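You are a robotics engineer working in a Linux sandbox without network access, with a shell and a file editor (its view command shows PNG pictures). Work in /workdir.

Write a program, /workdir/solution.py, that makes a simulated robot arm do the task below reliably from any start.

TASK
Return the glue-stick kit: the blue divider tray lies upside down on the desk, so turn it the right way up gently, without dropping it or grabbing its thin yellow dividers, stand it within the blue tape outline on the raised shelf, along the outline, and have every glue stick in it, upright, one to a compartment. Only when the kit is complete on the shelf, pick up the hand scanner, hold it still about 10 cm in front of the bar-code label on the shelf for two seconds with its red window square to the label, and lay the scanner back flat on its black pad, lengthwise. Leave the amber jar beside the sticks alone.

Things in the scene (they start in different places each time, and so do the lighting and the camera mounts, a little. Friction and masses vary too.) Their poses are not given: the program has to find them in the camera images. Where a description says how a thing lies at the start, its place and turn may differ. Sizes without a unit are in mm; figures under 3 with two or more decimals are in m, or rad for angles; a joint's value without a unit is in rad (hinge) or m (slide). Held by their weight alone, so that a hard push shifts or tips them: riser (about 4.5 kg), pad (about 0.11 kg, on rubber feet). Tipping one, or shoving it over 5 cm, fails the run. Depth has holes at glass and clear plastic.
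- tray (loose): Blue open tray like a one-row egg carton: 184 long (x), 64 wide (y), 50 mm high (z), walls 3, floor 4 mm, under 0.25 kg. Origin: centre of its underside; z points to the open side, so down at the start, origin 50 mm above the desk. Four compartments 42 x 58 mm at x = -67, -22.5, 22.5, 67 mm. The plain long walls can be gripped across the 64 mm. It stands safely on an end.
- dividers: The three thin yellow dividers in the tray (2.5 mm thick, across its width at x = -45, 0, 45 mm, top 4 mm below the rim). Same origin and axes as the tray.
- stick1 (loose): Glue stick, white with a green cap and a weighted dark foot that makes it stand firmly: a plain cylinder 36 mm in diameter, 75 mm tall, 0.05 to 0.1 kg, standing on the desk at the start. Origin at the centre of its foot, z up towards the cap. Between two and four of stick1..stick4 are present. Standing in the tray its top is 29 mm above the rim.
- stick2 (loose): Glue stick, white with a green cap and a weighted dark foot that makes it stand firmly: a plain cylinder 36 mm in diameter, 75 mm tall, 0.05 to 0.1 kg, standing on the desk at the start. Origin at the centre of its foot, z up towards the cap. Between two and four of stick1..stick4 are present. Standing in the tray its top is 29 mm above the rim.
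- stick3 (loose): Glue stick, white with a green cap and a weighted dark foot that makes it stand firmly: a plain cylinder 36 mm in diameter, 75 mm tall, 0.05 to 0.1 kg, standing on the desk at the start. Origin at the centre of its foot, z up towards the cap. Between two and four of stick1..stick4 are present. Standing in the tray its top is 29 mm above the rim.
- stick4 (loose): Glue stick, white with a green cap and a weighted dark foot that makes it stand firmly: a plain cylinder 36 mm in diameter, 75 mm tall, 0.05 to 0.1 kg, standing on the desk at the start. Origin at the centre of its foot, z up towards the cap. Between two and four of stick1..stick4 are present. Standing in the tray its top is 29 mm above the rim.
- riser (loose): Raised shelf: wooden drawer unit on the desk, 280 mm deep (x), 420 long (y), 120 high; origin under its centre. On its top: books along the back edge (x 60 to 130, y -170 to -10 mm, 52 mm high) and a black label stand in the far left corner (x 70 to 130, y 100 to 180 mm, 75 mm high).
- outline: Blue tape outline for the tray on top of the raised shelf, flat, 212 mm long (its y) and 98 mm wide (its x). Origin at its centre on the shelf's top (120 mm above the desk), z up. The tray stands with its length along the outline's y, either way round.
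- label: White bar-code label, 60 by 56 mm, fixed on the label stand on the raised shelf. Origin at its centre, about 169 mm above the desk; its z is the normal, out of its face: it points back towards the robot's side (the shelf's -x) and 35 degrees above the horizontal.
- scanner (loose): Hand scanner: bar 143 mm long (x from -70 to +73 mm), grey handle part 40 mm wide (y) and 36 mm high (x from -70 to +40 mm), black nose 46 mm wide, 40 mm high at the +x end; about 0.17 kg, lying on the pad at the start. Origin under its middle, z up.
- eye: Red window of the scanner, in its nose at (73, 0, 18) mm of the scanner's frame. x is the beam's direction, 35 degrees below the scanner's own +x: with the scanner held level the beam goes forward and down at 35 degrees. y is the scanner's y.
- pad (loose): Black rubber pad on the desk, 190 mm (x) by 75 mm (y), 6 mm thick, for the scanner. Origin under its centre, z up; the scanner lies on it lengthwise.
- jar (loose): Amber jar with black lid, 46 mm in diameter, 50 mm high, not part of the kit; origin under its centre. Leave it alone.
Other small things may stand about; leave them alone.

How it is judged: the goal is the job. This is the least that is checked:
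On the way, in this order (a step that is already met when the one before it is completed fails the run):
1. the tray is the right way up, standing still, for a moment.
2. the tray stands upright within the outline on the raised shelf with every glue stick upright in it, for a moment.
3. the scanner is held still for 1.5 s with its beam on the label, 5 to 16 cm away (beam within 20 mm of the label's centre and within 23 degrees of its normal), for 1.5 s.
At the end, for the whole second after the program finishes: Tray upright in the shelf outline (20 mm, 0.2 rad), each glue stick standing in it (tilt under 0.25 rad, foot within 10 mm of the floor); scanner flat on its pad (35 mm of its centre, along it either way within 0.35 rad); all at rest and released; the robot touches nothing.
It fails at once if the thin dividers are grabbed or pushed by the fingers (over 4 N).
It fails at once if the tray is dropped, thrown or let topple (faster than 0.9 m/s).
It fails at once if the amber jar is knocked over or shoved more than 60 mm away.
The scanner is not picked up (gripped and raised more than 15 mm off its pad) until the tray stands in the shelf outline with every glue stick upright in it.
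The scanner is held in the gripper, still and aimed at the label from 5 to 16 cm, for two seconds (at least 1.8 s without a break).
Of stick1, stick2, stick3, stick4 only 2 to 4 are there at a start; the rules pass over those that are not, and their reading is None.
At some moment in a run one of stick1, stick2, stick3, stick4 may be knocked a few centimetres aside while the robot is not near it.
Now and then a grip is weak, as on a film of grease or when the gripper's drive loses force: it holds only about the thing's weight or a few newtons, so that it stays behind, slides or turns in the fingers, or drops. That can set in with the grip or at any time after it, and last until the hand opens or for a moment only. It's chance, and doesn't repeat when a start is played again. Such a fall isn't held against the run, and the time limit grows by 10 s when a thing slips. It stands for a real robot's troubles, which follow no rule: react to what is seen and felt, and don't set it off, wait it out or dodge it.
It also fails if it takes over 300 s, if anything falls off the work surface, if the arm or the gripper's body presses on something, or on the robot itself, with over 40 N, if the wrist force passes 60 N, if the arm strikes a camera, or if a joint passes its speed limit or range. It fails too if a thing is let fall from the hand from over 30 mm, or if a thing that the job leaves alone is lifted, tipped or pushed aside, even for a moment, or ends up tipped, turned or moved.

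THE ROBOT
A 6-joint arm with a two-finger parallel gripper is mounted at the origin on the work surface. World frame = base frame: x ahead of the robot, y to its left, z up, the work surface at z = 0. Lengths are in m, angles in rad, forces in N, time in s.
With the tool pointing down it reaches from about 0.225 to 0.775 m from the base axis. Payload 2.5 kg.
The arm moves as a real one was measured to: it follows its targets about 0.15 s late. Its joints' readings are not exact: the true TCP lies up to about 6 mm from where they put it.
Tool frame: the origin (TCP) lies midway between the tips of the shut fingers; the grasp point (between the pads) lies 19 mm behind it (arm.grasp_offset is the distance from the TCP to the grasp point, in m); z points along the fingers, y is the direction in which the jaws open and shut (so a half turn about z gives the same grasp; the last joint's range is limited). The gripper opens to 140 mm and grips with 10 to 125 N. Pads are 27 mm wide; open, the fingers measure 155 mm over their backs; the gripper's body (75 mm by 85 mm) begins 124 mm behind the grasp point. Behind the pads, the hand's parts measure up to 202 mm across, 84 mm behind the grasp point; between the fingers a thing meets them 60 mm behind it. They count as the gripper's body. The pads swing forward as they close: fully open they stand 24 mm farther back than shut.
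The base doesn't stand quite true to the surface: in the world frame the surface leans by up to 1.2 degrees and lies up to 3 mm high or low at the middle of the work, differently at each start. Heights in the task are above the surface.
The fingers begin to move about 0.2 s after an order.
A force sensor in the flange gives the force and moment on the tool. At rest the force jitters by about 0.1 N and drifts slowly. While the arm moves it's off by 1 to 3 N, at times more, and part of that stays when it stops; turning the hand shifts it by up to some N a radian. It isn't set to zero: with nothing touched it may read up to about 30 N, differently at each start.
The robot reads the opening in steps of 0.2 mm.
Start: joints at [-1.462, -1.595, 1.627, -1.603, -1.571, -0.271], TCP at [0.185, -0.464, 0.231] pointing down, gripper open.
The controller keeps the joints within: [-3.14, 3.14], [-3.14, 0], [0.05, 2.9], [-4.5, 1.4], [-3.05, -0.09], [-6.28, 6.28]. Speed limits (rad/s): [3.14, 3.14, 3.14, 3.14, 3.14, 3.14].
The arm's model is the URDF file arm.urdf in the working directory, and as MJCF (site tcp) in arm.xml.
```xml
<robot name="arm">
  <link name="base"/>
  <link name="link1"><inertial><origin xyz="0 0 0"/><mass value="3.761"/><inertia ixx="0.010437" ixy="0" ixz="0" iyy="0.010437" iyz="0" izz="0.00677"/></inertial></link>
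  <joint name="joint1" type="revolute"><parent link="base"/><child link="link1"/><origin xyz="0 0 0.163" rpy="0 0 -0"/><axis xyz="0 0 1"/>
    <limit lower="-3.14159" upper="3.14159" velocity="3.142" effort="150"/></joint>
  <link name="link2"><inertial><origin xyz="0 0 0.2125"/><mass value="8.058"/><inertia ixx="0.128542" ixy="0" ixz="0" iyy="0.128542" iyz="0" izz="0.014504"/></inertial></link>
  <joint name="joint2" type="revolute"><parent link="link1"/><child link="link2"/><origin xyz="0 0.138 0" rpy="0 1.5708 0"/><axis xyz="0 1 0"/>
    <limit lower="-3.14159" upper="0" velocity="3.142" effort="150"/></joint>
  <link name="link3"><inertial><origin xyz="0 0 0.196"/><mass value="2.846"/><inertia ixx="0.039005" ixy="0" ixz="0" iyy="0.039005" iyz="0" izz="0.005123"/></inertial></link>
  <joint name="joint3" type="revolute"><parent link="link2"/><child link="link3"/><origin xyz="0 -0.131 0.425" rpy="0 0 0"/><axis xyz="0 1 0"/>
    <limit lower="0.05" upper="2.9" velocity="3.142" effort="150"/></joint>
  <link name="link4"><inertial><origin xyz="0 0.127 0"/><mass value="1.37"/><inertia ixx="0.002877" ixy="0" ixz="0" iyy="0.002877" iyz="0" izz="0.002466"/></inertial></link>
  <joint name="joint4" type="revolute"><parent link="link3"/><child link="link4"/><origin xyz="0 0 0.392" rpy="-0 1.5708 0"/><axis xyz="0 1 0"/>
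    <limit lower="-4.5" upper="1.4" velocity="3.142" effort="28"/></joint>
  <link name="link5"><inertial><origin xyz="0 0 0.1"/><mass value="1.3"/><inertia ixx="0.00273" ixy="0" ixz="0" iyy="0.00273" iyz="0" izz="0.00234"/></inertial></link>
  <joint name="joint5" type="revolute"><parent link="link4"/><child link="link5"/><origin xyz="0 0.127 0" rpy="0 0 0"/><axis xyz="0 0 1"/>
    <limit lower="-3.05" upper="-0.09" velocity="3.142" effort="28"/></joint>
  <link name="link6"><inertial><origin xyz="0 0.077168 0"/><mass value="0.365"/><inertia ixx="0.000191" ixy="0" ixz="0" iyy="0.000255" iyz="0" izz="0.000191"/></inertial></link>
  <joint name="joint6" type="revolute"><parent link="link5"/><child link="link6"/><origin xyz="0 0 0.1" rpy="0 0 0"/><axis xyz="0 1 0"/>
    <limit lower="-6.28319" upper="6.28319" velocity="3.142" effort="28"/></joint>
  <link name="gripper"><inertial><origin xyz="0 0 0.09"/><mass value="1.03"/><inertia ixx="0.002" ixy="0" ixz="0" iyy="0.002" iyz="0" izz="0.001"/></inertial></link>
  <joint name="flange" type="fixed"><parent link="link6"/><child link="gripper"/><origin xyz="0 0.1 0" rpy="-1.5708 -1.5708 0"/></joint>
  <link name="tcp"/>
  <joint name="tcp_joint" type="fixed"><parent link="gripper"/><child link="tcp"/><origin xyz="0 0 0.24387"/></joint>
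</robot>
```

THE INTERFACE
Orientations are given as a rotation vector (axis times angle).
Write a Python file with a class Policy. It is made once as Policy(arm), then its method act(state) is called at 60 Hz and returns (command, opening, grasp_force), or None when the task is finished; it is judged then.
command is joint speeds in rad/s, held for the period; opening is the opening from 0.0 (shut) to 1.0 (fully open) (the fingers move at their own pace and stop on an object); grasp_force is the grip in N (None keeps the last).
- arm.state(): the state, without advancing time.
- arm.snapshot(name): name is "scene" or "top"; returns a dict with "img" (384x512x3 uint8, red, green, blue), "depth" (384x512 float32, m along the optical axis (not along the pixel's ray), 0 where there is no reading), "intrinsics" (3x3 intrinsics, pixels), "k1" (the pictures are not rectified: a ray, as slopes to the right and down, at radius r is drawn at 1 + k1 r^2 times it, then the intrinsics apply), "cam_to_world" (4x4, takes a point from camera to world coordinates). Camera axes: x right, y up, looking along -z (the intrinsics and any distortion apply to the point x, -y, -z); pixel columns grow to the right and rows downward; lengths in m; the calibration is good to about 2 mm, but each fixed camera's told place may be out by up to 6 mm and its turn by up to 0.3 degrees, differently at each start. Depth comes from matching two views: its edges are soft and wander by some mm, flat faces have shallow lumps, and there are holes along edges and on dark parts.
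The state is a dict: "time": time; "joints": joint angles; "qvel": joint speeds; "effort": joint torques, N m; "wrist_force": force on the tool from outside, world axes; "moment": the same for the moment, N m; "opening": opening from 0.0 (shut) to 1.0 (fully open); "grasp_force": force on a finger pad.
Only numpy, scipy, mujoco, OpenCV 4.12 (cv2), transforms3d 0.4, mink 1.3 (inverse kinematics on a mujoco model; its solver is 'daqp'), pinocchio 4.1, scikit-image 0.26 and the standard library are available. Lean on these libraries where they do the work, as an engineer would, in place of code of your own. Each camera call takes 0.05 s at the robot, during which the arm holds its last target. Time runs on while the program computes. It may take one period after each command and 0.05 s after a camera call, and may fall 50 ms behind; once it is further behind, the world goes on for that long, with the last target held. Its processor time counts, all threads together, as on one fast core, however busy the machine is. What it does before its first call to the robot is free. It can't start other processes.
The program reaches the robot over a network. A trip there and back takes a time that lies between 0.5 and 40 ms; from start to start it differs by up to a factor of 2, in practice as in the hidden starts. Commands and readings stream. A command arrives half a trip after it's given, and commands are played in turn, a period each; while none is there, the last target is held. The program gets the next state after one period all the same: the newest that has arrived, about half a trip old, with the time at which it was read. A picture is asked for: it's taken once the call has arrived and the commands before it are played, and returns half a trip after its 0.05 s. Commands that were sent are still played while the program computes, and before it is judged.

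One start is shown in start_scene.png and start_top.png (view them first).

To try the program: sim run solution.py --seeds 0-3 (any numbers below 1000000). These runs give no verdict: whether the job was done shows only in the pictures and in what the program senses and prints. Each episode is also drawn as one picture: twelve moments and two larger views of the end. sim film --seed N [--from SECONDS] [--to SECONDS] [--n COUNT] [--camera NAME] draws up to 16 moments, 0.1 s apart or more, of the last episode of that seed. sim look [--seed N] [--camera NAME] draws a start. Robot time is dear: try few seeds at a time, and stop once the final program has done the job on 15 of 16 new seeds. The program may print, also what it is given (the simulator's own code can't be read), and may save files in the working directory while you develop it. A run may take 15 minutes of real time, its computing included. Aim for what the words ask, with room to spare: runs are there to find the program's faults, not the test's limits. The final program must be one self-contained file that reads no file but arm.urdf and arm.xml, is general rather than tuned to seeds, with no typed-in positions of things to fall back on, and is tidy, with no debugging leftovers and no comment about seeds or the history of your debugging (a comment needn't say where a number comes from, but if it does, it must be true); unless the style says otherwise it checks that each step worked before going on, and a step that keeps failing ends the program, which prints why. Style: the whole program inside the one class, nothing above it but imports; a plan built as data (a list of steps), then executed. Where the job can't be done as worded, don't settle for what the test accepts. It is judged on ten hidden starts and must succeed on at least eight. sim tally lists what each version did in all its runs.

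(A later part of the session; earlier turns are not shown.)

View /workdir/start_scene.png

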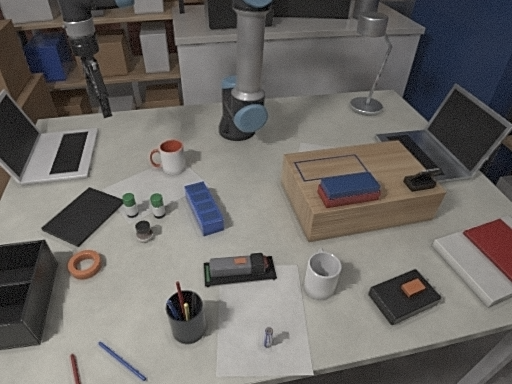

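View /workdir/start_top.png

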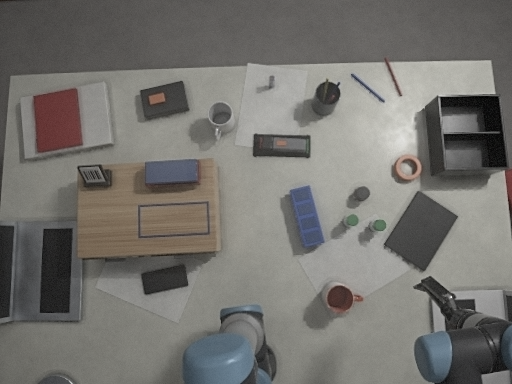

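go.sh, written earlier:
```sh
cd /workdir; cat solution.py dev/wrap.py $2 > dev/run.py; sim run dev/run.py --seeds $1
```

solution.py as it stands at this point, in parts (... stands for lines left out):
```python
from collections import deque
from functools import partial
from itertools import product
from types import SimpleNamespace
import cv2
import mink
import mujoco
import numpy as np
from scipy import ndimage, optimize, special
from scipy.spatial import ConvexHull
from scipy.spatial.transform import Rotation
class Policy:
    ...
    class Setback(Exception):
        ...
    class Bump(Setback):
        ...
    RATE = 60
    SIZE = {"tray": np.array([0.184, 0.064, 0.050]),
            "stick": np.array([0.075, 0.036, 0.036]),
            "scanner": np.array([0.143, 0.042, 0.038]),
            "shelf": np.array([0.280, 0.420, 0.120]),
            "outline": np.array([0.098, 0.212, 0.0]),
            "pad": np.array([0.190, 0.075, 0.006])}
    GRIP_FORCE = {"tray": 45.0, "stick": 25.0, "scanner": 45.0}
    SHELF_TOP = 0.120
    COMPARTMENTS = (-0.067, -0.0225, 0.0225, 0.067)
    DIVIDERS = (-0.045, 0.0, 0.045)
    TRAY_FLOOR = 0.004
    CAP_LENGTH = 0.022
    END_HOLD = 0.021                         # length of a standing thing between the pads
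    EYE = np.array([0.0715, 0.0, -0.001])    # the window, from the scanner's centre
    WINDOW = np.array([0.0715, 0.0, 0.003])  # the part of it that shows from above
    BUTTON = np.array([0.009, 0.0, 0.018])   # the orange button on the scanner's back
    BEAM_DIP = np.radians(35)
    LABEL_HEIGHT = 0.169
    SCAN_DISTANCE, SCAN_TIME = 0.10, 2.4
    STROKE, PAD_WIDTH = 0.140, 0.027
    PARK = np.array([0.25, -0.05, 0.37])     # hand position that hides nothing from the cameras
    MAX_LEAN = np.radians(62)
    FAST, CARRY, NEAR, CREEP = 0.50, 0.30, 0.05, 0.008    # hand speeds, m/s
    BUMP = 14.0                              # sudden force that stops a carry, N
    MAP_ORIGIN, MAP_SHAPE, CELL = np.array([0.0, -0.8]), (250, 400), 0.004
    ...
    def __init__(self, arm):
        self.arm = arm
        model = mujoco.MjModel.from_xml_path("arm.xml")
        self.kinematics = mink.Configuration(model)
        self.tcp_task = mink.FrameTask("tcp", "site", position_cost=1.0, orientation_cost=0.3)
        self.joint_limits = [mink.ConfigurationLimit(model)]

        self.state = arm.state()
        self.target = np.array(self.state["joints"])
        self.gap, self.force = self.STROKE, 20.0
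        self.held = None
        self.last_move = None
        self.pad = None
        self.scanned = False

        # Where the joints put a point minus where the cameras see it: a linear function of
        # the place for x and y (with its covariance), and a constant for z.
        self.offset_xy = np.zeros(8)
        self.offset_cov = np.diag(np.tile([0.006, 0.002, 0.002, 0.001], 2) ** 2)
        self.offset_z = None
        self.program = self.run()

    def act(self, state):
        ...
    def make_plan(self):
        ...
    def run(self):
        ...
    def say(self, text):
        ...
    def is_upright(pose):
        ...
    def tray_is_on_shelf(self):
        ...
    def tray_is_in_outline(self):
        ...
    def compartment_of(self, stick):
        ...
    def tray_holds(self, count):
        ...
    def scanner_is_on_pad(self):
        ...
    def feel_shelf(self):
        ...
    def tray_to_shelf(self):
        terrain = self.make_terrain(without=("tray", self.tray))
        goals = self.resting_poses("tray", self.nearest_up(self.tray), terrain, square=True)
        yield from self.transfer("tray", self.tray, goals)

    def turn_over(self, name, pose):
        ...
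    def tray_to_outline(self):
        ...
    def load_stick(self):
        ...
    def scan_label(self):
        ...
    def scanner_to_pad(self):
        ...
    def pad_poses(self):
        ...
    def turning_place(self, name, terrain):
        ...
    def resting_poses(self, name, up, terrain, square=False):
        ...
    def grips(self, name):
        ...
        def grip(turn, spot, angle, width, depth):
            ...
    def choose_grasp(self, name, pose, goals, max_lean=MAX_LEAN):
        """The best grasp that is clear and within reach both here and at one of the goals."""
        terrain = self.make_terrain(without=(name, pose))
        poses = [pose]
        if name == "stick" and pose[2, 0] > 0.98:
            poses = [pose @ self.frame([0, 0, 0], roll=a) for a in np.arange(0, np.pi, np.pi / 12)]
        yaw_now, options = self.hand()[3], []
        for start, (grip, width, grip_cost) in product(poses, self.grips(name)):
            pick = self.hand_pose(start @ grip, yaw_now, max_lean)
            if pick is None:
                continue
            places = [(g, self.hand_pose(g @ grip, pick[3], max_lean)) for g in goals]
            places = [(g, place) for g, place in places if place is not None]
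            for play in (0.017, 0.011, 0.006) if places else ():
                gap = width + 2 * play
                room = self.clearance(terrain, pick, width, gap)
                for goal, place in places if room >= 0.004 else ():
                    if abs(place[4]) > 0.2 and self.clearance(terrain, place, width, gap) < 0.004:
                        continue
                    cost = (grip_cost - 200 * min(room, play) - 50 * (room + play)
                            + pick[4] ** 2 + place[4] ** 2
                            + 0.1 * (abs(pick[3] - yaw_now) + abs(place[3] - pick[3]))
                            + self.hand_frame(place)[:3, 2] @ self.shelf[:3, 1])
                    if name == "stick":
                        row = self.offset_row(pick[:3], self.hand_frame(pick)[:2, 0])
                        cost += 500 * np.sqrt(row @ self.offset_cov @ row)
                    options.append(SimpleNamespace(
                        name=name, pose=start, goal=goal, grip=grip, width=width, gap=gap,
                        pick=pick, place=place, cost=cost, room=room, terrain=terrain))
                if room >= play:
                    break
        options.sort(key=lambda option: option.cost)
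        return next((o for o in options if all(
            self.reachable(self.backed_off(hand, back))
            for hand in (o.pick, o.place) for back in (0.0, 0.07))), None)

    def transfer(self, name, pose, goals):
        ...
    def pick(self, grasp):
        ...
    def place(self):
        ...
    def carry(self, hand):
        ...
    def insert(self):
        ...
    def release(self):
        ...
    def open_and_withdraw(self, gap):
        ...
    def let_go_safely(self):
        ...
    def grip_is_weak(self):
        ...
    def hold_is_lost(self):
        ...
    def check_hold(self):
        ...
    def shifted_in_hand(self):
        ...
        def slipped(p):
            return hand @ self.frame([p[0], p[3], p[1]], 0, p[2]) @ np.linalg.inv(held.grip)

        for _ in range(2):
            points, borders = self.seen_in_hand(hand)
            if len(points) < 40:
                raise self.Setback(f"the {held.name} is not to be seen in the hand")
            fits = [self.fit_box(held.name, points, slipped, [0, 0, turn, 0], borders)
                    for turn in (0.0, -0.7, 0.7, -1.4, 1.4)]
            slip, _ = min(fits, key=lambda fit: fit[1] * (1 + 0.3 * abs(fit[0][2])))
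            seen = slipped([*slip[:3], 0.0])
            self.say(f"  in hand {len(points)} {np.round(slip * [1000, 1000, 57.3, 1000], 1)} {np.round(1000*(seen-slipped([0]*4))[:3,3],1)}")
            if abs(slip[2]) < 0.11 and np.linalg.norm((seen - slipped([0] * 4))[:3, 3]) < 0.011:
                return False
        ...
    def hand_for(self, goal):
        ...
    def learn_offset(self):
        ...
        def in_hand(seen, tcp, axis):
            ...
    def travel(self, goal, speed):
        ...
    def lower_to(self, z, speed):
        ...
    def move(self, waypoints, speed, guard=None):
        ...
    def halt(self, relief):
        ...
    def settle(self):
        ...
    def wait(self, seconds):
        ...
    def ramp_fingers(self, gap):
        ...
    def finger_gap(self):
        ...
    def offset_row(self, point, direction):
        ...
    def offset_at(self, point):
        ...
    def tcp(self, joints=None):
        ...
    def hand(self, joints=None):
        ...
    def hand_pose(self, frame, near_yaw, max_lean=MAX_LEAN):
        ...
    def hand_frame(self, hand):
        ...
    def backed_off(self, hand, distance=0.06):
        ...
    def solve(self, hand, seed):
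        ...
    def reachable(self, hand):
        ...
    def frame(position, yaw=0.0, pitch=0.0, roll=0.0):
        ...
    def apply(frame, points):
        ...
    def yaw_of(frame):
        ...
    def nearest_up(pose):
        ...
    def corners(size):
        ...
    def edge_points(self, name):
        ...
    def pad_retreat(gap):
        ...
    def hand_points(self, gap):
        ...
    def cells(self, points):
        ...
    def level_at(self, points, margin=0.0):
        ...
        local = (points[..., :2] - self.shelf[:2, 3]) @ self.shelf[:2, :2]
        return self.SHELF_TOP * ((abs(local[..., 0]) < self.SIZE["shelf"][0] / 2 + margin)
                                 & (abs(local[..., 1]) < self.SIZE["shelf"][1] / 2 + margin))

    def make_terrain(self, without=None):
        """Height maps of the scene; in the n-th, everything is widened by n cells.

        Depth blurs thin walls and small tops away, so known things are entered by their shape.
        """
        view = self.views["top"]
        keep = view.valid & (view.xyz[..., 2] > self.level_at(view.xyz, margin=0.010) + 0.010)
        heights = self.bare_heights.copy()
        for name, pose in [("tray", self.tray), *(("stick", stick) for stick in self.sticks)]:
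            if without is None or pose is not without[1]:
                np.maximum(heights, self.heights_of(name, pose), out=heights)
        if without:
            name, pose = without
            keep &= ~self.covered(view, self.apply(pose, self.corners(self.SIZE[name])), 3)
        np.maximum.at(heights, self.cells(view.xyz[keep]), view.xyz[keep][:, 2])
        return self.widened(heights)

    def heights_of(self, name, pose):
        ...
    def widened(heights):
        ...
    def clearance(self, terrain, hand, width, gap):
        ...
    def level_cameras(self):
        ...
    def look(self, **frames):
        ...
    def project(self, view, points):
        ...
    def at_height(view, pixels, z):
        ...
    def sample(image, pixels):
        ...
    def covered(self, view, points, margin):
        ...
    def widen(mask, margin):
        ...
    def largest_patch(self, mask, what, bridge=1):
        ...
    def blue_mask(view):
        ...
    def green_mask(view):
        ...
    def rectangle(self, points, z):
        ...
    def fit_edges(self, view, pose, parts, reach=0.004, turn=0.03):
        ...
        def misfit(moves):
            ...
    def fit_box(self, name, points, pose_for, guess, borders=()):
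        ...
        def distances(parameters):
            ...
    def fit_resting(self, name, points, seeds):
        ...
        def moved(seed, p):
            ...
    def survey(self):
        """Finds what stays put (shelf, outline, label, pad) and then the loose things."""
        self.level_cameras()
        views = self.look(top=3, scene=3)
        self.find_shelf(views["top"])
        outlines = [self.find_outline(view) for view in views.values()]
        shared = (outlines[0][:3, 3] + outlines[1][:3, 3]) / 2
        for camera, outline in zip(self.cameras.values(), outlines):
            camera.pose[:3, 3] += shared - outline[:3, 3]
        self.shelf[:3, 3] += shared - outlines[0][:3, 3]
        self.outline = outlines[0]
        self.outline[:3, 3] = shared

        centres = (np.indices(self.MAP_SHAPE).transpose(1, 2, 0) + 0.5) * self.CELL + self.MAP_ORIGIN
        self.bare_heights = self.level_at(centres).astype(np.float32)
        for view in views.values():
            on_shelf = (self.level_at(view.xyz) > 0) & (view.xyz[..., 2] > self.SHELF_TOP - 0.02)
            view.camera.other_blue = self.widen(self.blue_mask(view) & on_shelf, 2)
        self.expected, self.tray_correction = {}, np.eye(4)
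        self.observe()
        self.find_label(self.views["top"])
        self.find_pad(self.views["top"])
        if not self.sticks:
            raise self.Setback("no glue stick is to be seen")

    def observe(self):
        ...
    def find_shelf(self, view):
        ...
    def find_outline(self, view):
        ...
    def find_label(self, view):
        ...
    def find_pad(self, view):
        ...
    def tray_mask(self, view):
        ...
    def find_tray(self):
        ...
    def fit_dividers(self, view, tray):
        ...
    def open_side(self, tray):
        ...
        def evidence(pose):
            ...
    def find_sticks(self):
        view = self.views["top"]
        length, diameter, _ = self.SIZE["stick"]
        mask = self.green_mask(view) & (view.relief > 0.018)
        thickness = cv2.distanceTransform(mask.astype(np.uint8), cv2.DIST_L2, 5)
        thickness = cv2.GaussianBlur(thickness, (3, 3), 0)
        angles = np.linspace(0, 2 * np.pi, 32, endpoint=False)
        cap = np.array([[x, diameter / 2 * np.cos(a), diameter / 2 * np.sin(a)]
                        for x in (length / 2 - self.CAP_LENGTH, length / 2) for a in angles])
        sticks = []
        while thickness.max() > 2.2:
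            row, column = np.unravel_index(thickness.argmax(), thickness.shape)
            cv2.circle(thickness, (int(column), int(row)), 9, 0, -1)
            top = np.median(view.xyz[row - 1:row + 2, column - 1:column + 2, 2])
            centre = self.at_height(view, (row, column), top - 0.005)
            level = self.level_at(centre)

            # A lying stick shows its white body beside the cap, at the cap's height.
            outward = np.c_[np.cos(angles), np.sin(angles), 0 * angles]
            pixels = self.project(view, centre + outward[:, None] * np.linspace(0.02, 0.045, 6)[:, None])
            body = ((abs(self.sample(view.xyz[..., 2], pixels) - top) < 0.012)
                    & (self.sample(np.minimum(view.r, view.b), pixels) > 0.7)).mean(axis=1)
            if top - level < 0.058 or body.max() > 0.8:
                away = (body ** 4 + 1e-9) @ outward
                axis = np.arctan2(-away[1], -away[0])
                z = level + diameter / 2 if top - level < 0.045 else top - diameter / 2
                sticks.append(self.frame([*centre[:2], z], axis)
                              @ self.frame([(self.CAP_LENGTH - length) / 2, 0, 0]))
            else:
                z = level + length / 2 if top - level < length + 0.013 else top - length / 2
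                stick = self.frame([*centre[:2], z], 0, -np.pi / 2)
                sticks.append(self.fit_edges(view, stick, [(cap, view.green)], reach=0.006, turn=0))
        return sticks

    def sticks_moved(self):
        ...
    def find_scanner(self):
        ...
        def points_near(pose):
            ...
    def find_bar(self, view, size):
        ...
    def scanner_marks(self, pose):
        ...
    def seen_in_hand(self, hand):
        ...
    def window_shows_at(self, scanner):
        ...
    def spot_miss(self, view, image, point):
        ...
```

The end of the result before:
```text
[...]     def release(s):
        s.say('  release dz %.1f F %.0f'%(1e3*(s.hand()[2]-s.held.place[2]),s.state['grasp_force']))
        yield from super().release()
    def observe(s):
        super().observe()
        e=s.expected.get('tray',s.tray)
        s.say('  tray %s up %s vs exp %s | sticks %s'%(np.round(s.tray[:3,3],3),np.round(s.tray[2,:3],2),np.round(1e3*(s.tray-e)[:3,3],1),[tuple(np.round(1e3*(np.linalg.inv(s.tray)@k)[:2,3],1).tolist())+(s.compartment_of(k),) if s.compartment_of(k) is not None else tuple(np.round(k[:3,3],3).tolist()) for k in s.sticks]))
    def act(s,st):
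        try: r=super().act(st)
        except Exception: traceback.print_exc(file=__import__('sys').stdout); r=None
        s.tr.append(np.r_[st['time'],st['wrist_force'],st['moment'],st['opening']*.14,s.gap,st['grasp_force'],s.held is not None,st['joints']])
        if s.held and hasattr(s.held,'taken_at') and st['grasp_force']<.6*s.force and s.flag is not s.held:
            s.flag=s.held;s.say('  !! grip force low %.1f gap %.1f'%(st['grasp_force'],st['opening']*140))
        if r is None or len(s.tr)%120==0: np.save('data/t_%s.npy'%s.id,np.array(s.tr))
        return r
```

```bash
cd /workdir && cp solution.py dev/before_cleanup.py && python3 - <<'E'
exec(open('dev/ed.py').read())
import re
rep('''        yield from self.transfer("tray", self.tray, goals)

    def turn_over''','''        from_above = self.choose_grasp("tray", self.tray, goals, max_lean=0.1)
        roomy = from_above is not None and from_above.room > 0.010
        yield from self.pick(from_above if roomy else self.choose_grasp("tray", self.tray, goals))
        yield from self.place()

    def turn_over''')
rep('''    SHELF_TOP = 0.120
''','''    SHIFT_LIMITS = {"tray": (0.012, 0.11), "scanner": (0.017, 0.14)}    # in the hand: m, rad
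    SHELF_TOP = 0.120
''')
rep('''            if abs(slip[2]) < 0.11 and np.linalg.norm((seen - slipped([0] * 4))[:3, 3]) < 0.011:
''','''            shift = np.linalg.norm((seen - slipped([0] * 4))[:3, 3])
            if np.less((shift, abs(slip[2])), self.SHIFT_LIMITS[held.name]).all():
''')
rep("+ 0.1 * (abs(pick[3] - yaw_now) + abs(place[3] - pick[3]))","+ 0.1 * abs(pick[3] - yaw_now) + 0.2 * abs(place[3] - pick[3])")
rep("CAP_LENGTH = 0.022","CAP_LENGTH = 0.019")
rep("COMPARTMENTS = (-0.067, -0.0225, 0.0225, 0.067)","COMPARTMENTS = (-0.0675, -0.0225, 0.0225, 0.0675)")
rep('''            else:
                z = level + length / 2 if''','''            else:
                if level and self.tray is not None and self.is_upright(self.tray):
                    beyond = abs(self.apply(np.linalg.inv(self.tray), centre)) - self.SIZE["tray"] / 2
                    level += self.TRAY_FLOOR * (beyond[:2] < 0).all()
                z = level + length / 2 if''')
rep('''        self.pad = None
''','''        self.pad = self.tray = None
        self.tray_correction = np.eye(4)
        self.expected = {}
''')
rep('''        self.expected, self.tray_correction = {}, np.eye(4)
''','')
rep('''        np.maximum.at(heights, self.cells(view.xyz[keep]), view.xyz[keep][:, 2])
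        return self.widened(heights)
''','''        known = cv2.dilate(heights, np.ones((7, 7)))
        np.maximum.at(heights, self.cells(view.xyz[keep]), view.xyz[keep][:, 2])
        terrain = self.widened(heights)
        terrain[-1] += 0.02 * self.widen(heights > known + 0.03, len(terrain) - 1)
        return terrain
''')
rep('''so known things are entered by their shape.
''','''so known things are entered by their shape,
        and the others are made taller in the widest map, over which the hand travels.
''')
save()
E
cp solution.py dev/with_prints.py; sh dev/go.sh 21-24 > dev/log; grep -v -E "open |rest |scanner \[|moved" dev/log | cut -c1-220
```

```text
seed 21: ran (176.42 s, 2.83 s of it while the program computed)
  peaks (forces smoothed over 0.04 s; joint_speed as a share of its limit): {'wrist_N': 7.87, 'joint_speed': 0.55}
  printed:
    id 320302855
    [  0.0 s]   tray [ 0.482 -0.172  0.025] up [ 0.  0. -1.] vs exp [0. 0. 0.] | sticks [(0.459, -0.425, 0.038), (0.494, -0.25, 0.038), (0.606, -0.309, 0.038), (0.518, -0.344, 0.038)]
    [  0.0 s]   scanner bar 0.91
    [  0.0 s]   button [-4.2 -1.3]
    [  0.0 s] feel the shelf's height
    [  9.9 s]   tray [ 0.482 -0.172  0.025] up [ 0.  0. -1.] vs exp [0. 0. 0.] | sticks [(0.494, -0.251, 0.038), (0.606, -0.309, 0.038), (0.459, -0.425, 0.038), (0.518, -0.344, 0.038)]
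    [  9.9 s] carry the tray to the shelf
    [  9.9 s]   grasp tray room 12 gap 98 pick [ 0.51  -0.161  0.004  0.369 -0.   ] place [ 0.477  0.294  0.124  1.62  -0.   ]
    [ 15.8 s]   in hand 382 [-1.3 -3.1 -4.  -3.6] [0.2 0.1 5.1]
    [ 15.8 s]   lifted w 63.1 F 45
    [ 18.4 s]   in hand 843 [-4.  -5.1  2.8  4. ] [ 0.2 -5.   3.6]
    [ 20.9 s]   release dz -0.8 F 46
    [ 23.9 s]   learn -1.9 +- 6.4
    [ 23.9 s]   learn 0.2 +- 5.6
    [ 23.9 s]   tray [0.481 0.263 0.145] up [ 0.  0. -1.] vs exp [ 2.  -1.6  0.8] | sticks [(0.494, -0.251, 0.038), (0.459, -0.425, 0.038), (0.606, -0.309, 0.038), (0.518, -0.344, 0.038)]
    [ 23.9 s] turn the tray upright
    [ 23.9 s]   grasp tray room 24 gap 98 pick [ 0.482  0.226  0.135  1.608 -0.785] place [0.479 0.254 0.249 1.62  0.785]
    [ 29.9 s]   in hand 1383 [-0.4 -3.4 -1.2  0.6] [ 0.1 -2.5  1.4]
    [ 29.9 s]   lifted w 63.3 F 45
    [ 33.1 s]   in hand 834 [-3.1 -6.  -3.5  0.9] [ 0.  -0.2  5.9]
    [ 36.2 s]   release dz -4.7 F 45
    [ 40.4 s]   tray [0.477 0.264 0.212] up [1. 0. 0.] vs exp [-1.3 -0.1  4.7] | sticks [(0.459, -0.426, 0.038), (0.494, -0.251, 0.038), (0.606, -0.309, 0.038), (0.518, -0.344, 0.038)]
    [ 40.4 s] turn the tray upright
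    [ 40.4 s]   grasp tray room 24 gap 98 pick [ 0.477  0.274  0.249  1.62  -0.785] place [0.477 0.301 0.135 1.62  0.785]
    [ 46.4 s]   in hand 575 [-1.2 -1.5 -0.5  1.2] [ 0.1 -2.3  0.3]
    [ 46.4 s]   lifted w 63.3 F 45
    [ 50.2 s]   in hand 1355 [-3.8 -3.8 -0.9  0.2] [-0.   0.1  6. ]
    [ 53.0 s]   release dz -2.5 F 46
    [ 56.9 s]   dividers 0.8
    [ 56.9 s]   tray [0.479 0.266 0.145] up [0. 0. 1.] vs exp [0.3 1.6 2.5] | sticks [(0.46, -0.426, 0.038), (0.606, -0.309, 0.038), (0.538, -0.27, 0.038), (0.518, -0.344, 0.038)]
    [ 56.9 s] stand the tray in the outline
    [ 56.9 s]   grasp tray room 24 gap 98 pick [ 0.479  0.266  0.124  1.6   -0.   ] place [ 0.497  0.201  0.124 -1.521 -0.   ]
    [ 62.7 s]   in hand 597 [-2.3  5.9 -1.1  1.7] [ 0.1 -1.9 -5.9]
    [ 62.7 s]   lifted w 62.9 F 46
    [ 67.0 s]   in hand 845 [-7.9  2.5  1.2 -3.6] [-0.4  8.3 -2.5]
    [ 69.2 s]   release dz 2.0 F 45
    [ 72.1 s]   dividers 1.4
    [ 72.1 s]   learn 0.7 +- 1.5
    [ 72.1 s]   learn 6.8 +- 6.7
    [ 72.1 s]   tray [0.498 0.209 0.145] up [0. 0. 1.] vs exp [ 0.2  8.2 -2. ] | sticks [(0.459, -0.425, 0.038), (0.538, -0.27, 0.038), (0.606, -0.309, 0.038), (0.518, -0.344, 0.038)]
    [ 72.1 s] put stick 1 in the tray
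    [ 72.1 s]   grasp stick room 24 gap 70 pick [ 0.518 -0.344  0.053 -2.356 -0.   ] place [ 0.502  0.142  0.177 -1.501 -0.   ]
    [ 77.9 s]   lifted w 34.5 F 25
    [ 86.2 s]   in: -2.0
    [ 86.2 s]   release dz -2.0 F 25
    [ 88.9 s]   learn 1.0 +- 1.2
    [ 88.9 s]   learn -1.5 +- 1.7
    [ 88.9 s]   tray [0.498 0.209 0.145] up [0. 0. 1.] vs exp [ 0.2  8.2 -2. ] | sticks [(-69.1, -1.0, 0), (0.459, -0.425, 0.038), (0.606, -0.309, 0.038), (0.538, -0.27, 0.038)]
    [ 88.9 s] put stick 2 in the tray
    [ 88.9 s]   grasp stick room 24 gap 70 pick [ 0.459 -0.425  0.053 -2.618 -0.   ] place [ 0.499  0.187  0.177 -1.501 -0.   ]
    [ 95.5 s] setback: the fingers got no firm hold of the stick
    [ 98.2 s]   tray [0.498 0.209 0.145] up [0. 0. 1.] vs exp [ 0.2  8.2 -2. ] | sticks [(-69.2, -1.1, 0), (0.46, -0.425, 0.038), (0.538, -0.27, 0.038), (0.606, -0.309, 0.038)]
    [ 98.2 s] put stick 2 in the tray
    [ 98.2 s]   grasp stick room 24 gap 70 pick [ 0.46  -0.425  0.053 -2.618 -0.   ] place [ 0.499  0.187  0.177 -1.501 -0.   ]
    [104.1 s]   lifted w 34.5 F 25
    [113.0 s]   in: -2.7
    [113.0 s]   release dz -2.7 F 25
    [115.9 s]   learn 1.0 +- 1.1
    [115.9 s]   learn 1.1 +- 1.5
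    [115.9 s]   tray [0.498 0.209 0.145] up [0. 0. 1.] vs exp [ 0.2  8.2 -2. ] | sticks [(-69.5, -1.0, 0), (-21.5, -1.0, 1), (0.607, -0.309, 0.038), (0.538, -0.269, 0.038)]
    [115.9 s] put stick 3 in the tray
    [115.9 s]   grasp stick room 24 gap 70 pick [ 0.538 -0.269  0.053 -2.88  -0.   ] place [ 0.496  0.232  0.177 -1.501 -0.   ]
    [121.6 s]   lifted w 34.5 F 25
    [130.1 s]   in: -1.7
    [130.1 s]   release dz -1.7 F 25
    [132.9 s]   learn 1.1 +- 1.1
    [132.9 s]   learn 1.1 +- 1.4
    [132.9 s]   tray [0.498 0.209 0.145] up [0. 0. 1.] vs exp [ 0.2  8.2 -2. ] | sticks [(23.7, -1.1, 2), (-22.5, -1.1, 1), (-69.6, -0.9, 0), (0.606, -0.309, 0.038)]
    [132.9 s] put stick 4 in the tray
    [132.9 s]   grasp stick room 24 gap 70 pick [ 0.606 -0.309  0.053 -2.618 -0.   ] place [ 0.493  0.277  0.177 -1.501 -0.   ]
    [138.8 s]   lifted w 34.5 F 25
    [147.7 s]   in: -2.2
    [147.7 s]   release dz -2.2 F 25
    [150.6 s]   learn -0.5 +- 1.1
    [150.6 s]   learn -0.6 +- 1.4
    [150.6 s]   tray [0.498 0.209 0.145] up [0. 0. 1.] vs exp [ 0.2  8.2 -2. ] | sticks [(22.5, -1.6, 2), (-22.1, -1.0, 1), (66.9, 0.5, 3), (-69.5, -1.0, 0)]
    [150.6 s]   scanner bar 0.93
    [150.6 s]   button [-4.4 -2. ]
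    [150.6 s] scan the label
    [150.6 s]   scanner bar 0.93
    [150.6 s]   button [-4.4 -2. ]
    [150.6 s]   grasp scanner room 24 gap 76 pick [ 0.681 -0.151  0.013 -1.661 -0.   ] place [ 0.472  0.425  0.215 -3.092 -0.   ]
    [156.9 s]   in hand 620 [ 4.1  4.2 -3.6  2. ] [-0.4 -4.8 -4.3]
    [156.9 s]   lifted w 38.6 F 44
    [160.7 s]   window [-1.24335123 -0.15172796]
    [163.2 s]   window [-1.20484847 -0.06536931]
    [169.2 s]   in hand 628 [-1.1  4.1 -3.5  2.4] [ 0.   0.3 -4.2]
    [171.6 s]   release dz -201.6 F 44
    [174.7 s]   tray [0.498 0.209 0.145] up [0. 0. 1.] vs exp [ 0.2  8.2 -2. ] | sticks [(21.9, -0.9, 2), (-22.3, -1.3, 1), (67.0, 0.5, 3), (-69.5, -0.7, 0)]
    [174.7 s]   scanner bar 0.94
    [174.7 s]   button [-2.9 -1.1]
    [174.7 s]   scanner bar 0.94
    [174.7 s]   button [-2.9 -1.1]
    [174.7 s] the job is done
seed 22: ran (171.31 s, 2.29 s of it while the program computed)
  peaks (forces smoothed over 0.04 s; joint_speed as a share of its limit): {'wrist_N': 7.94, 'joint_speed': 0.54}
  printed:
    id 320302623
    [  0.0 s]   tray [ 0.429 -0.07   0.025] up [ 0.  0. -1.] vs exp [0. 0. 0.] | sticks [(0.465, -0.354, 0.038), (0.568, -0.236, 0.038), (0.554, -0.408, 0.038), (0.618, -0.306, 0.038)]
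    [  0.0 s]   scanner bar 0.89
    [  0.0 s]   button [-10.8   1.6]
    [  0.0 s] feel the shelf's height
    [  8.9 s]   tray [ 0.429 -0.07   0.025] up [ 0.  0. -1.] vs exp [0. 0. 0.] | sticks [(0.554, -0.408, 0.038), (0.568, -0.236, 0.038), (0.465, -0.354, 0.038), (0.617, -0.306, 0.038)]
    [  8.9 s] carry the tray to the shelf
    [  8.9 s]   grasp tray room 24 gap 98 pick [ 0.429 -0.07   0.004  0.242 -0.   ] place [ 0.476  0.263  0.124  1.712 -0.   ]
    [ 14.7 s]   in hand 523 [ 3.1 -5.1 -4.7 -5.7] [4.7 1.2 5.1]
    [ 14.7 s]   lifted w 63.1 F 46
    [ 17.6 s]   in hand 750 [ 8.9 -0.1 -0.5 -3.1] [-1.3  9.   0.1]
    [ 19.8 s]   release dz 1.6 F 46
    [ 22.8 s]   learn 6.3 +- 6.3
    [ 22.8 s]   learn -6.5 +- 6.2
    [ 22.8 s]   tray [0.468 0.274 0.145] up [ 0.  0. -1.] vs exp [-7.9 11.  -1.6] | sticks [(0.465, -0.354, 0.038), (0.568, -0.236, 0.038), (0.554, -0.408, 0.038), (0.617, -0.306, 0.038)]
    [ 22.8 s] turn the tray upright
    [ 22.8 s]   grasp tray room 24 gap 98 pick [ 0.473  0.237  0.135  1.706 -0.785] place [0.478 0.253 0.249 1.712 0.785]
    [ 28.7 s]   in hand 1439 [-0.2  0.2  0.8  1.1] [ 0.  -0.2  0.3]
    [ 28.7 s]   lifted w 63.3 F 45
    [ 31.7 s]   in hand 1009 [-4.7  4.1 -0.5 -0.4] [ 0.9 -6.5  0.3]
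    [ 33.9 s]   release dz 1.8 F 46
    [ 38.1 s]   tray [0.474 0.256 0.212] up [1. 0. 0.] vs exp [-2.  -6.4 -1.8] | sticks [(0.465, -0.354, 0.038), (0.568, -0.236, 0.038), (0.618, -0.306, 0.038), (0.554, -0.408, 0.038)]
    [ 38.1 s] turn the tray upright
    [ 38.1 s]   grasp tray room 24 gap 98 pick [ 0.473  0.266  0.249  1.676 -0.785] place [0.471 0.3   0.135 1.712 0.785]
    [ 44.1 s]   in hand 710 [-0.9  0.5 -2.4  2. ] [ 0.2 -1.8 -0.6]
    [ 44.1 s]   lifted w 63.1 F 46
    [ 47.8 s]   in hand 1709 [ 0.5  5.5 -0.9 -1.3] [ 0.5 -3.4 -3.7]
    [ 49.9 s]   release dz 4.7 F 46
    [ 53.9 s]   dividers 1.0
    [ 53.9 s]   tray [0.474 0.256 0.145] up [0. 0. 1.] vs exp [-2.1 -6.6 -4.7] | sticks [(0.465, -0.354, 0.038), (0.617, -0.306, 0.038), (0.554, -0.408, 0.038), (0.568, -0.236, 0.038)]
    [ 53.9 s] stand the tray in the outline
    [ 53.9 s]   grasp tray room 24 gap 98 pick [ 0.474  0.256  0.124  1.707 -0.   ] place [ 0.497  0.199  0.124 -1.431 -0.   ]
    [ 60.3 s] setback: the fingers got no firm hold of the tray
    [ 62.9 s]   dividers 0.8
    [ 62.9 s]   tray [0.473 0.256 0.145] up [0. 0. 1.] vs exp [-3.8 -6.9 -4.7] | sticks [(0.465, -0.354, 0.038), (0.568, -0.236, 0.038), (0.554, -0.408, 0.038), (0.617, -0.306, 0.038)]
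    [ 62.9 s] stand the tray in the outline
    [ 62.9 s]   grasp tray room 24 gap 98 pick [ 0.473  0.256  0.124  1.706 -0.   ] place [ 0.497  0.199  0.124 -1.431 -0.   ]
    [ 68.6 s]   in hand 649 [ 1.3  5.  -1.4  1.2] [-0.2  1.8 -5. ]
    [ 68.6 s]   lifted w 62.9 F 46
    [ 72.9 s]   in hand 922 [ 4.1  3.5  1.2 -2.2] [ 0.5 -3.7 -3.5]
    [ 75.0 s]   release dz 2.1 F 46
    [ 77.9 s]   dividers 1.4
    [ 77.9 s]   learn -2.4 +- 1.4
    [ 77.9 s]   learn 0.7 +- 4.8
    [ 77.9 s]   tray [0.495 0.196 0.145] up [0. 0. 1.] vs exp [-2.  -3.2 -2.1] | sticks [(0.465, -0.354, 0.038), (0.568, -0.236, 0.038), (0.554, -0.408, 0.038), (0.617, -0.306, 0.038)]
    [ 77.9 s] put stick 1 in the tray
    [ 77.9 s]   grasp stick room 24 gap 70 pick [ 0.465 -0.354  0.053 -2.618 -0.   ] place [ 0.504  0.129  0.177 -1.434 -0.   ]
    [ 83.7 s]   lifted w 34.5 F 25
    [ 91.2 s]   in: -0.2
    [ 91.2 s]   release dz -0.2 F 25
    [ 93.9 s]   learn 1.2 +- 1.2
    [ 93.9 s]   learn -0.9 +- 2.0
    [ 93.9 s]   tray [0.495 0.196 0.145] up [0. 0. 1.] vs exp [-2.  -3.2 -2.1] | sticks [(-68.8, -1.2, 0), (0.568, -0.236, 0.038), (0.554, -0.408, 0.038), (0.617, -0.306, 0.038)]
    [ 93.9 s] put stick 2 in the tray
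    [ 93.9 s]   grasp stick room 24 gap 70 pick [ 0.554 -0.408  0.053 -2.88  -0.   ] place [ 0.498  0.174  0.177 -1.434 -0.   ]
    [ 99.9 s]   lifted w 34.5 F 25
    [108.5 s]   in: -1.0
    [108.5 s]   release dz -1.0 F 25
    [111.3 s]   learn 0.3 +- 1.1
    [111.3 s]   learn 0.1 +- 1.7
    [111.3 s]   tray [0.495 0.196 0.145] up [0. 0. 1.] vs exp [-2.  -3.2 -2.1] | sticks [(-69.9, -0.6, 0), (-22.4, -0.3, 1), (0.568, -0.236, 0.038), (0.617, -0.306, 0.038)]
    [111.3 s] put stick 3 in the tray
    [111.3 s]   grasp stick room 24 gap 70 pick [ 0.568 -0.236  0.053  0.    -0.   ] place [ 0.492  0.218  0.177 -1.434 -0.   ]
    [117.1 s]   lifted w 34.4 F 25
    [125.3 s]   in: -0.2
    [125.3 s]   release dz -0.2 F 25
    [128.2 s]   learn -0.8 +- 1.1
    [128.2 s]   learn 2.0 +- 1.5
    [128.2 s]   tray [0.495 0.196 0.145] up [0. 0. 1.] vs exp [-2.  -3.2 -2.1] | sticks [(-22.8, -0.5, 1), (-70.3, -1.1, 0), (0.617, -0.306, 0.038), (24.5, 0.8, 2)]
    [128.2 s] put stick 4 in the tray
    [128.2 s]   grasp stick room 24 gap 70 pick [ 0.617 -0.306  0.053 -2.88  -0.   ] place [ 0.486  0.263  0.177 -1.434 -0.   ]
    [134.0 s]   lifted w 34.5 F 25
    [142.7 s]   in: -0.8
    [142.7 s]   release dz -0.8 F 25
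    [145.6 s]   learn 0.1 +- 1.1
    [145.6 s]   learn 0.1 +- 1.4
    [145.6 s]   tray [0.495 0.196 0.145] up [0. 0. 1.] vs exp [-2.  -3.2 -2.1] | sticks [(-23.3, -0.5, 1), (-70.0, -1.1, 0), (23.6, 0.5, 2), (67.7, -0.1, 3)]
    [145.6 s]   scanner bar 0.92
    [145.6 s]   button [-5.   1.5]
    [145.6 s] scan the label
    [145.6 s]   scanner bar 0.92
    [145.6 s]   button [-5.   1.5]
    [145.6 s]   grasp scanner room 24 gap 76 pick [ 0.652 -0.159  0.013 -1.498 -0.   ] place [ 0.453  0.421  0.215 -3.    -0.   ]
    [151.9 s]   in hand 548 [-0.6  4.6 -2.4 -1.4] [-0.   0.1 -4.6]
    [151.9 s]   lifted w 38.6 F 44
    [155.6 s]   window [-0.2564858  -0.24700931]
    [158.1 s]   window [-0.0144199  -0.18392122]
    [164.1 s]   in hand 519 [-12.2   3.6  -1.9  -0.6] [-0.6 11.8 -3.6]
    [166.5 s]   release dz -201.6 F 44
    [169.5 s]   tray [0.495 0.196 0.145] up [0. 0. 1.] vs exp [-2.  -3.2 -2.1] | sticks [(-22.6, -0.6, 1), (23.6, 0.6, 2), (-70.5, -0.6, 0), (67.7, -0.1, 3)]
    [169.5 s]   scanner bar 0.93
    [169.5 s]   button [-7.4  0.4]
    [169.5 s]   scanner bar 0.93
    [169.5 s]   button [-7.4  0.4]
    [169.5 s] the job is done
seed 23: ran (146.23 s, 2.11 s of it while the program computed)
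  peaks (forces smoothed over 0.04 s; joint_speed as a share of its limit): {'wrist_N': 8.33, 'joint_speed': 0.53}
  printed:
    id 320303080
    [  0.0 s]   tray [ 0.451 -0.109  0.025] up [ 0.  0. -1.] vs exp [0. 0. 0.] | sticks [(0.488, -0.415, 0.038), (0.596, -0.393, 0.038), (0.635, -0.332, 0.038)]
    [  0.0 s]   scanner bar 0.90
    [  0.0 s]   button [-1.6  2.7]
    [  0.0 s] feel the shelf's height
    [  9.2 s]   tray [ 0.451 -0.109  0.025] up [ 0.  0. -1.] vs exp [0. 0. 0.] | sticks [(0.488, -0.415, 0.038), (0.635, -0.332, 0.038), (0.596, -0.393, 0.038)]
    [  9.2 s] carry the tray to the shelf
    [  9.2 s]   grasp tray room 24 gap 98 pick [ 0.451 -0.109  0.004  0.214 -0.   ] place [ 0.507  0.245  0.124  1.717 -0.   ]
    [ 15.0 s]   in hand 563 [ 4.2 -1.8 -1.2 -3.5] [4.5 1.  1.8]
    [ 15.0 s]   lifted w 63.1 F 45
    [ 17.8 s]   in hand 861 [ 0.5 -1.5  1.  -0.3] [-0.   0.2  1.5]
    [ 20.1 s]   release dz 0.7 F 45
    [ 23.1 s]   learn 3.2 +- 6.3
    [ 23.1 s]   learn -2.4 +- 6.4
    [ 23.1 s]   tray [0.503 0.249 0.145] up [ 0.  0. -1.] vs exp [-3.9  4.7 -0.7] | sticks [(0.488, -0.415, 0.038), (0.635, -0.332, 0.038), (0.595, -0.393, 0.038)]
    [ 23.1 s] turn the tray upright
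    [ 23.1 s]   grasp tray room 24 gap 98 pick [ 0.508  0.213  0.135  1.693 -0.785] place [0.508 0.235 0.249 1.717 0.785]
    [ 29.0 s]   in hand 1511 [-0.3 -2.1 -0.2  0.8] [ 0.2 -1.6  1.1]
    [ 29.0 s]   lifted w 63.3 F 45
    [ 32.1 s]   in hand 845 [-0.6  0.9 -2.5  0.9] [ 0.4 -2.6 -0.6]
    [ 34.4 s]   release dz 0.4 F 45
    [ 38.6 s]   tray [0.503 0.24  0.212] up [1. 0. 0.] vs exp [-4.2 -5.  -0.4] | sticks [(0.449, -0.471, 0.038), (0.635, -0.332, 0.038), (0.595, -0.393, 0.038)]
    [ 38.6 s] turn the tray upright
    [ 38.6 s]   grasp tray room 24 gap 98 pick [ 0.501  0.25   0.249  1.693 -0.785] place [0.502 0.281 0.135 1.717 0.785]
    [ 44.7 s]   in hand 730 [ 0.5  2.1 -1.5  1.3] [-0.1  0.8 -0.8]
    [ 44.7 s]   lifted w 63.1 F 45
    [ 48.2 s]   in hand 1740 [-1.9  2.6  0.1  2. ] [ 0.5 -3.1 -0.5]
    [ 50.4 s]   release dz 3.1 F 45
    [ 54.4 s]   dividers 1.2
    [ 54.4 s]   tray [0.506 0.242 0.145] up [0. 0. 1.] vs exp [-0.4 -3.  -3.1] | sticks [(0.449, -0.471, 0.038), (0.635, -0.332, 0.038), (0.596, -0.393, 0.038)]
    [ 54.4 s] stand the tray in the outline
    [ 54.4 s]   grasp tray room 24 gap 98 pick [ 0.506  0.242  0.124  1.705 -0.   ] place [ 0.524  0.182  0.124 -1.417 -0.   ]
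    [ 60.2 s]   in hand 747 [-2.7  1.8  2.   3.3] [ 0.5 -3.4 -1.9]
    [ 60.2 s]   lifted w 63.1 F 45
    [ 64.5 s]   in hand 888 [ 3.8  0.4 -1.2 -1.8] [ 0.7 -4.2 -0.4]
    [ 66.6 s]   release dz 2.0 F 45
    [ 69.5 s]   dividers 1.6
    [ 69.5 s]   learn -0.6 +- 1.4
    [ 69.5 s]   learn 1.3 +- 4.8
    [ 69.5 s]   tray [0.523 0.182 0.145] up [0. 0. 1.] vs exp [-0.7  0.3 -2. ] | sticks [(0.449, -0.471, 0.038), (0.596, -0.393, 0.038), (0.635, -0.332, 0.038)]
    [ 69.5 s] put stick 1 in the tray
    [ 69.5 s]   grasp stick room 24 gap 70 pick [ 0.635 -0.332  0.053 -2.618 -0.   ] place [ 0.535  0.115  0.177 -1.403 -0.   ]
    [ 75.5 s]   lifted w 34.5 F 25
    [ 83.1 s]   in: -1.3
    [ 83.1 s]   release dz -1.3 F 25
    [ 85.9 s]   learn 1.7 +- 1.2
    [ 85.9 s]   learn 0.8 +- 2.1
    [ 85.9 s]   tray [0.523 0.182 0.145] up [0. 0. 1.] vs exp [-0.7  0.3 -2. ] | sticks [(0.449, -0.471, 0.038), (-67.5, -1.8, 0), (0.596, -0.393, 0.038)]
    [ 85.9 s] put stick 2 in the tray
    [ 85.9 s]   grasp stick room 24 gap 70 pick [ 0.596 -0.393  0.053 -2.88  -0.   ] place [ 0.527  0.16   0.177 -1.403 -0.   ]
    [ 91.8 s]   lifted w 34.5 F 25
    [100.4 s]   in: -1.6
    [100.4 s]   release dz -1.6 F 25
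    [103.2 s]   learn 1.0 +- 1.1
    [103.2 s]   learn 1.1 +- 1.5
    [103.2 s]   tray [0.523 0.182 0.145] up [0. 0. 1.] vs exp [-0.7  0.3 -2. ] | sticks [(-21.3, -1.1, 1), (-68.3, -1.6, 0), (0.449, -0.471, 0.038)]
    [103.2 s] put stick 3 in the tray
    [103.2 s]   grasp stick room 24 gap 70 pick [ 0.449 -0.471  0.053 -2.88  -0.   ] place [ 0.52   0.204  0.177 -1.403 -0.   ]
    [109.2 s]   lifted w 34.5 F 25
    [118.1 s]   in: -1.6
    [118.1 s]   release dz -1.6 F 24
    [121.0 s]   learn -0.5 +- 1.1
    [121.0 s]   learn -0.2 +- 1.5
    [121.0 s]   tray [0.523 0.182 0.145] up [0. 0. 1.] vs exp [-0.7  0.3 -2. ] | sticks [(-22.5, -0.8, 1), (22.3, 0.4, 2), (-68.0, -1.7, 0)]
    [121.0 s]   scanner bar 0.93
    [121.0 s]   button [-2.9  1.9]
    [121.0 s] scan the label
    [121.0 s]   scanner bar 0.93
    [121.0 s]   button [-2.9  1.9]
    [121.0 s]   grasp scanner room 24 gap 76 pick [ 0.709 -0.1    0.013 -1.479 -0.   ] place [ 0.479  0.401  0.215 -2.995 -0.   ]
    [127.3 s]   in hand 643 [-5.5  2.4 -3.6 -1.6] [-0.4  4.8 -2.4]
    [127.3 s]   lifted w 38.6 F 44
    [130.6 s]   window [-1.32520494 -0.13251011]
    [133.1 s]   window [-1.30553394 -0.12354215]
    [139.2 s]   in hand 600 [-2.7  3.5 -2.9 -1. ] [-0.1  2.1 -3.5]
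    [141.4 s]   release dz -201.6 F 44
    [144.5 s]   tray [0.523 0.182 0.145] up [0. 0. 1.] vs exp [-0.7  0.3 -2. ] | sticks [(-22.1, -0.9, 1), (22.4, 0.3, 2), (-68.0, -1.7, 0)]
    [144.5 s]   scanner bar 0.92
    [144.5 s]   button [-1.1  2.2]
    [144.5 s]   scanner bar 0.92
    [144.5 s]   button [-1.1  2.2]
    [144.5 s] the job is done
seed 24: ran (146.77 s, 2.24 s of it while the program computed)
  peaks (forces smoothed over 0.04 s; joint_speed as a share of its limit): {'wrist_N': 8.43, 'joint_speed': 0.55}
  printed:
    id 320302603
    [  0.0 s]   tray [ 0.415 -0.08   0.025] up [ 0.  0. -1.] vs exp [0. 0. 0.] | sticks [(0.541, -0.29, 0.038), (0.588, -0.345, 0.038), (0.48, -0.394, 0.038)]
    [  0.0 s]   scanner bar 0.93
    [  0.0 s]   button [-2.9 -0.1]
    [  0.0 s] feel the shelf's height
    [  8.6 s]   tray [ 0.414 -0.08   0.025] up [ 0.  0. -1.] vs exp [0. 0. 0.] | sticks [(0.588, -0.345, 0.038), (0.541, -0.29, 0.038), (0.48, -0.393, 0.038)]
    [  8.6 s] carry the tray to the shelf
    [  8.6 s]   grasp tray room 24 gap 98 pick [ 0.414 -0.08   0.004 -0.415 -0.   ] place [ 0.464  0.252  0.124 -1.483 -0.   ]
    [ 14.5 s]   in hand 518 [ 1.9 -4.8 -3.4 -4.2] [ 2.8 -1.2  4.7]
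    [ 14.5 s]   lifted w 63.1 F 46
    [ 17.4 s]   in hand 863 [ 1.7 -1.6 -1.2  2.8] [ 0.2 -2.1  1.5]
    [ 19.7 s]   release dz 1.9 F 46
    [ 22.6 s]   learn -3.2 +- 6.3
    [ 22.6 s]   learn 3.8 +- 4.3
    [ 22.6 s]   tray [0.461 0.253 0.145] up [ 0.  0. -1.] vs exp [-3.3  1.1 -1.9] | sticks [(0.541, -0.29, 0.038), (0.588, -0.344, 0.038), (0.48, -0.393, 0.038)]
    [ 22.6 s] turn the tray upright
    [ 22.6 s]   grasp tray room 24 gap 98 pick [ 0.464  0.216  0.135 -1.486  0.785] place [ 0.465  0.242  0.249 -1.483 -0.785]
    [ 28.6 s]   in hand 1549 [ 0.6 -1.  -0.7 -0.3] [ 0.1 -1.2  0.7]
    [ 28.6 s]   lifted w 63.3 F 45
    [ 31.6 s]   in hand 879 [ 1.1 -3.5  2.9  1. ] [ 0.  -0.2  2.8]
    [ 34.3 s]   release dz -2.1 F 46
    [ 38.5 s]   tray [0.462 0.249 0.212] up [ 1.  0. -0.] vs exp [-2.2 -2.8  2.1] | sticks [(0.541, -0.29, 0.038), (0.588, -0.345, 0.038), (0.493, -0.451, 0.038)]
    [ 38.5 s] turn the tray upright
    [ 38.5 s]   grasp tray room 24 gap 98 pick [ 0.461  0.259  0.249 -1.478  0.785] place [ 0.468  0.215  0.135  1.658 -0.785]
    [ 44.4 s]   in hand 707 [ 0.3 -0.3  0.1  0.1] [ 0.  -0.5 -0. ]
    [ 44.4 s]   lifted w 63.3 F 45
    [ 49.5 s]   in hand 1513 [ 5.1  0.3  3.  -1. ] [-0.3  3.3  5.3]
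    [ 52.4 s]   release dz -1.3 F 46
    [ 56.1 s]   dividers 1.6
    [ 56.1 s]   tray [0.463 0.256 0.145] up [0. 0. 1.] vs exp [-1.4  4.2  1.3] | sticks [(0.541, -0.29, 0.038), (0.588, -0.345, 0.038), (0.493, -0.451, 0.038)]
    [ 56.1 s] stand the tray in the outline
    [ 56.1 s]   grasp tray room 24 gap 98 pick [ 0.463  0.256  0.124  1.656 -0.   ] place [ 0.482  0.189  0.124 -1.483 -0.   ]
    [ 61.9 s]   in hand 744 [-0.9  2.9  0.9 -0.4] [ 0.1 -1.2 -2.9]
    [ 61.9 s]   lifted w 63.1 F 45
    [ 66.1 s]   in hand 958 [-3.1 -0.1  0.5 -0.7] [-0.3  3.3  0.1]
    [ 68.3 s]   release dz 1.8 F 45
    [ 71.2 s]   dividers 1.8
    [ 71.2 s]   learn -2.3 +- 1.4
    [ 71.2 s]   learn 0.7 +- 7.0
    [ 71.2 s]   tray [0.48  0.193 0.145] up [0. 0. 1.] vs exp [-2.7  4.4 -1.8] | sticks [(0.541, -0.29, 0.038), (0.587, -0.344, 0.038), (0.493, -0.451, 0.038)]
    [ 71.2 s] put stick 1 in the tray
    [ 71.2 s]   grasp stick room 24 gap 70 pick [ 0.541 -0.29   0.053 -0.524 -0.   ] place [ 0.487  0.126  0.177 -1.462 -0.   ]
    [ 77.0 s]   lifted w 34.4 F 25
    [ 84.4 s]   in: -0.1
    [ 84.4 s]   release dz -0.1 F 25
    [ 87.1 s]   learn -0.5 +- 1.3
    [ 87.1 s]   learn 1.6 +- 1.8
    [ 87.1 s]   tray [0.48  0.193 0.145] up [0. 0. 1.] vs exp [-2.7  4.4 -1.8] | sticks [(-66.1, 0.5, 0), (0.588, -0.344, 0.038), (0.493, -0.451, 0.038)]
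    [ 87.1 s] put stick 2 in the tray
    [ 87.1 s]   grasp stick room 24 gap 70 pick [ 0.588 -0.344  0.053 -0.524 -0.   ] place [ 0.482  0.171  0.177 -1.462 -0.   ]
    [ 93.2 s]   lifted w 34.4 F 25
    [ 93.7 s]   !! grip force low 12.2 gap 35.1
    [101.0 s]   in: 4.8
    [101.0 s]   release dz 4.8 F 30
    [103.8 s]   learn 0.3 +- 1.2
    [103.8 s]   learn 0.5 +- 1.5
    [103.8 s]   tray [0.48  0.193 0.145] up [0. 0. 1.] vs exp [-2.7  4.4 -1.8] | sticks [(-67.0, 0.6, 0), (-22.1, -0.4, 1), (0.493, -0.451, 0.038)]
    [103.8 s] put stick 3 in the tray
    [103.8 s]   grasp stick room 24 gap 70 pick [ 0.493 -0.451  0.053 -0.524 -0.   ] place [ 0.477  0.216  0.177 -1.462 -0.   ]
    [109.7 s]   lifted w 34.4 F 25
    [118.6 s]   in: -0.3
    [118.6 s]   release dz -0.3 F 25
    [121.4 s]   learn -0.7 +- 1.1
    [121.4 s]   learn 1.5 +- 1.4
    [121.4 s]   tray [0.48  0.193 0.145] up [0. 0. 1.] vs exp [-2.7  4.4 -1.8] | sticks [(24.0, 0.6, 2), (-67.1, 0.2, 0), (-23.0, -0.2, 1)]
    [121.4 s]   scanner bar 0.93
    [121.4 s]   button [-1.3  0.4]
    [121.4 s] scan the label
    [121.4 s]   scanner bar 0.93
    [121.4 s]   button [-1.3  0.4]
    [121.4 s]   grasp scanner room 24 gap 76 pick [ 0.644 -0.111  0.013 -1.524 -0.   ] place [ 0.45   0.411  0.215 -3.054 -0.   ]
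    [127.7 s]   in hand 608 [-0.6  3.6 -1.2  0.7] [-0.   0.4 -3.6]
    [127.7 s]   lifted w 38.6 F 44
    [131.0 s]   window [-1.72715848 -1.55100534]
    [133.5 s]   window [-1.70831686 -1.5853521 ]
    [139.7 s]   in hand 552 [-3.2  4.  -1.2 -0.4] [-0.2  2.9 -4. ]
    [141.9 s]   release dz -201.6 F 44
    [144.9 s]   tray [0.48  0.193 0.145] up [0. 0. 1.] vs exp [-2.7  4.4 -1.8] | sticks [(24.0, 0.4, 2), (-22.7, -0.4, 1), (-67.1, 0.2, 0)]
    [144.9 s]   scanner bar 0.96
    [144.9 s]   button [-5.4 -0.1]
    [144.9 s]   scanner bar 0.96
    [144.9 s]   button [-5.4 -0.1]
    [144.9 s] the job is done
seed 21 drawn, picture: /workdir/pics/film_36_21.png
seed 22 drawn, picture: /workdir/pics/film_36_22.png
seed 23 drawn, picture: /workdir/pics/film_36_23.png
seed 24 drawn, picture: /workdir/pics/film_36_24.png
4 run
```

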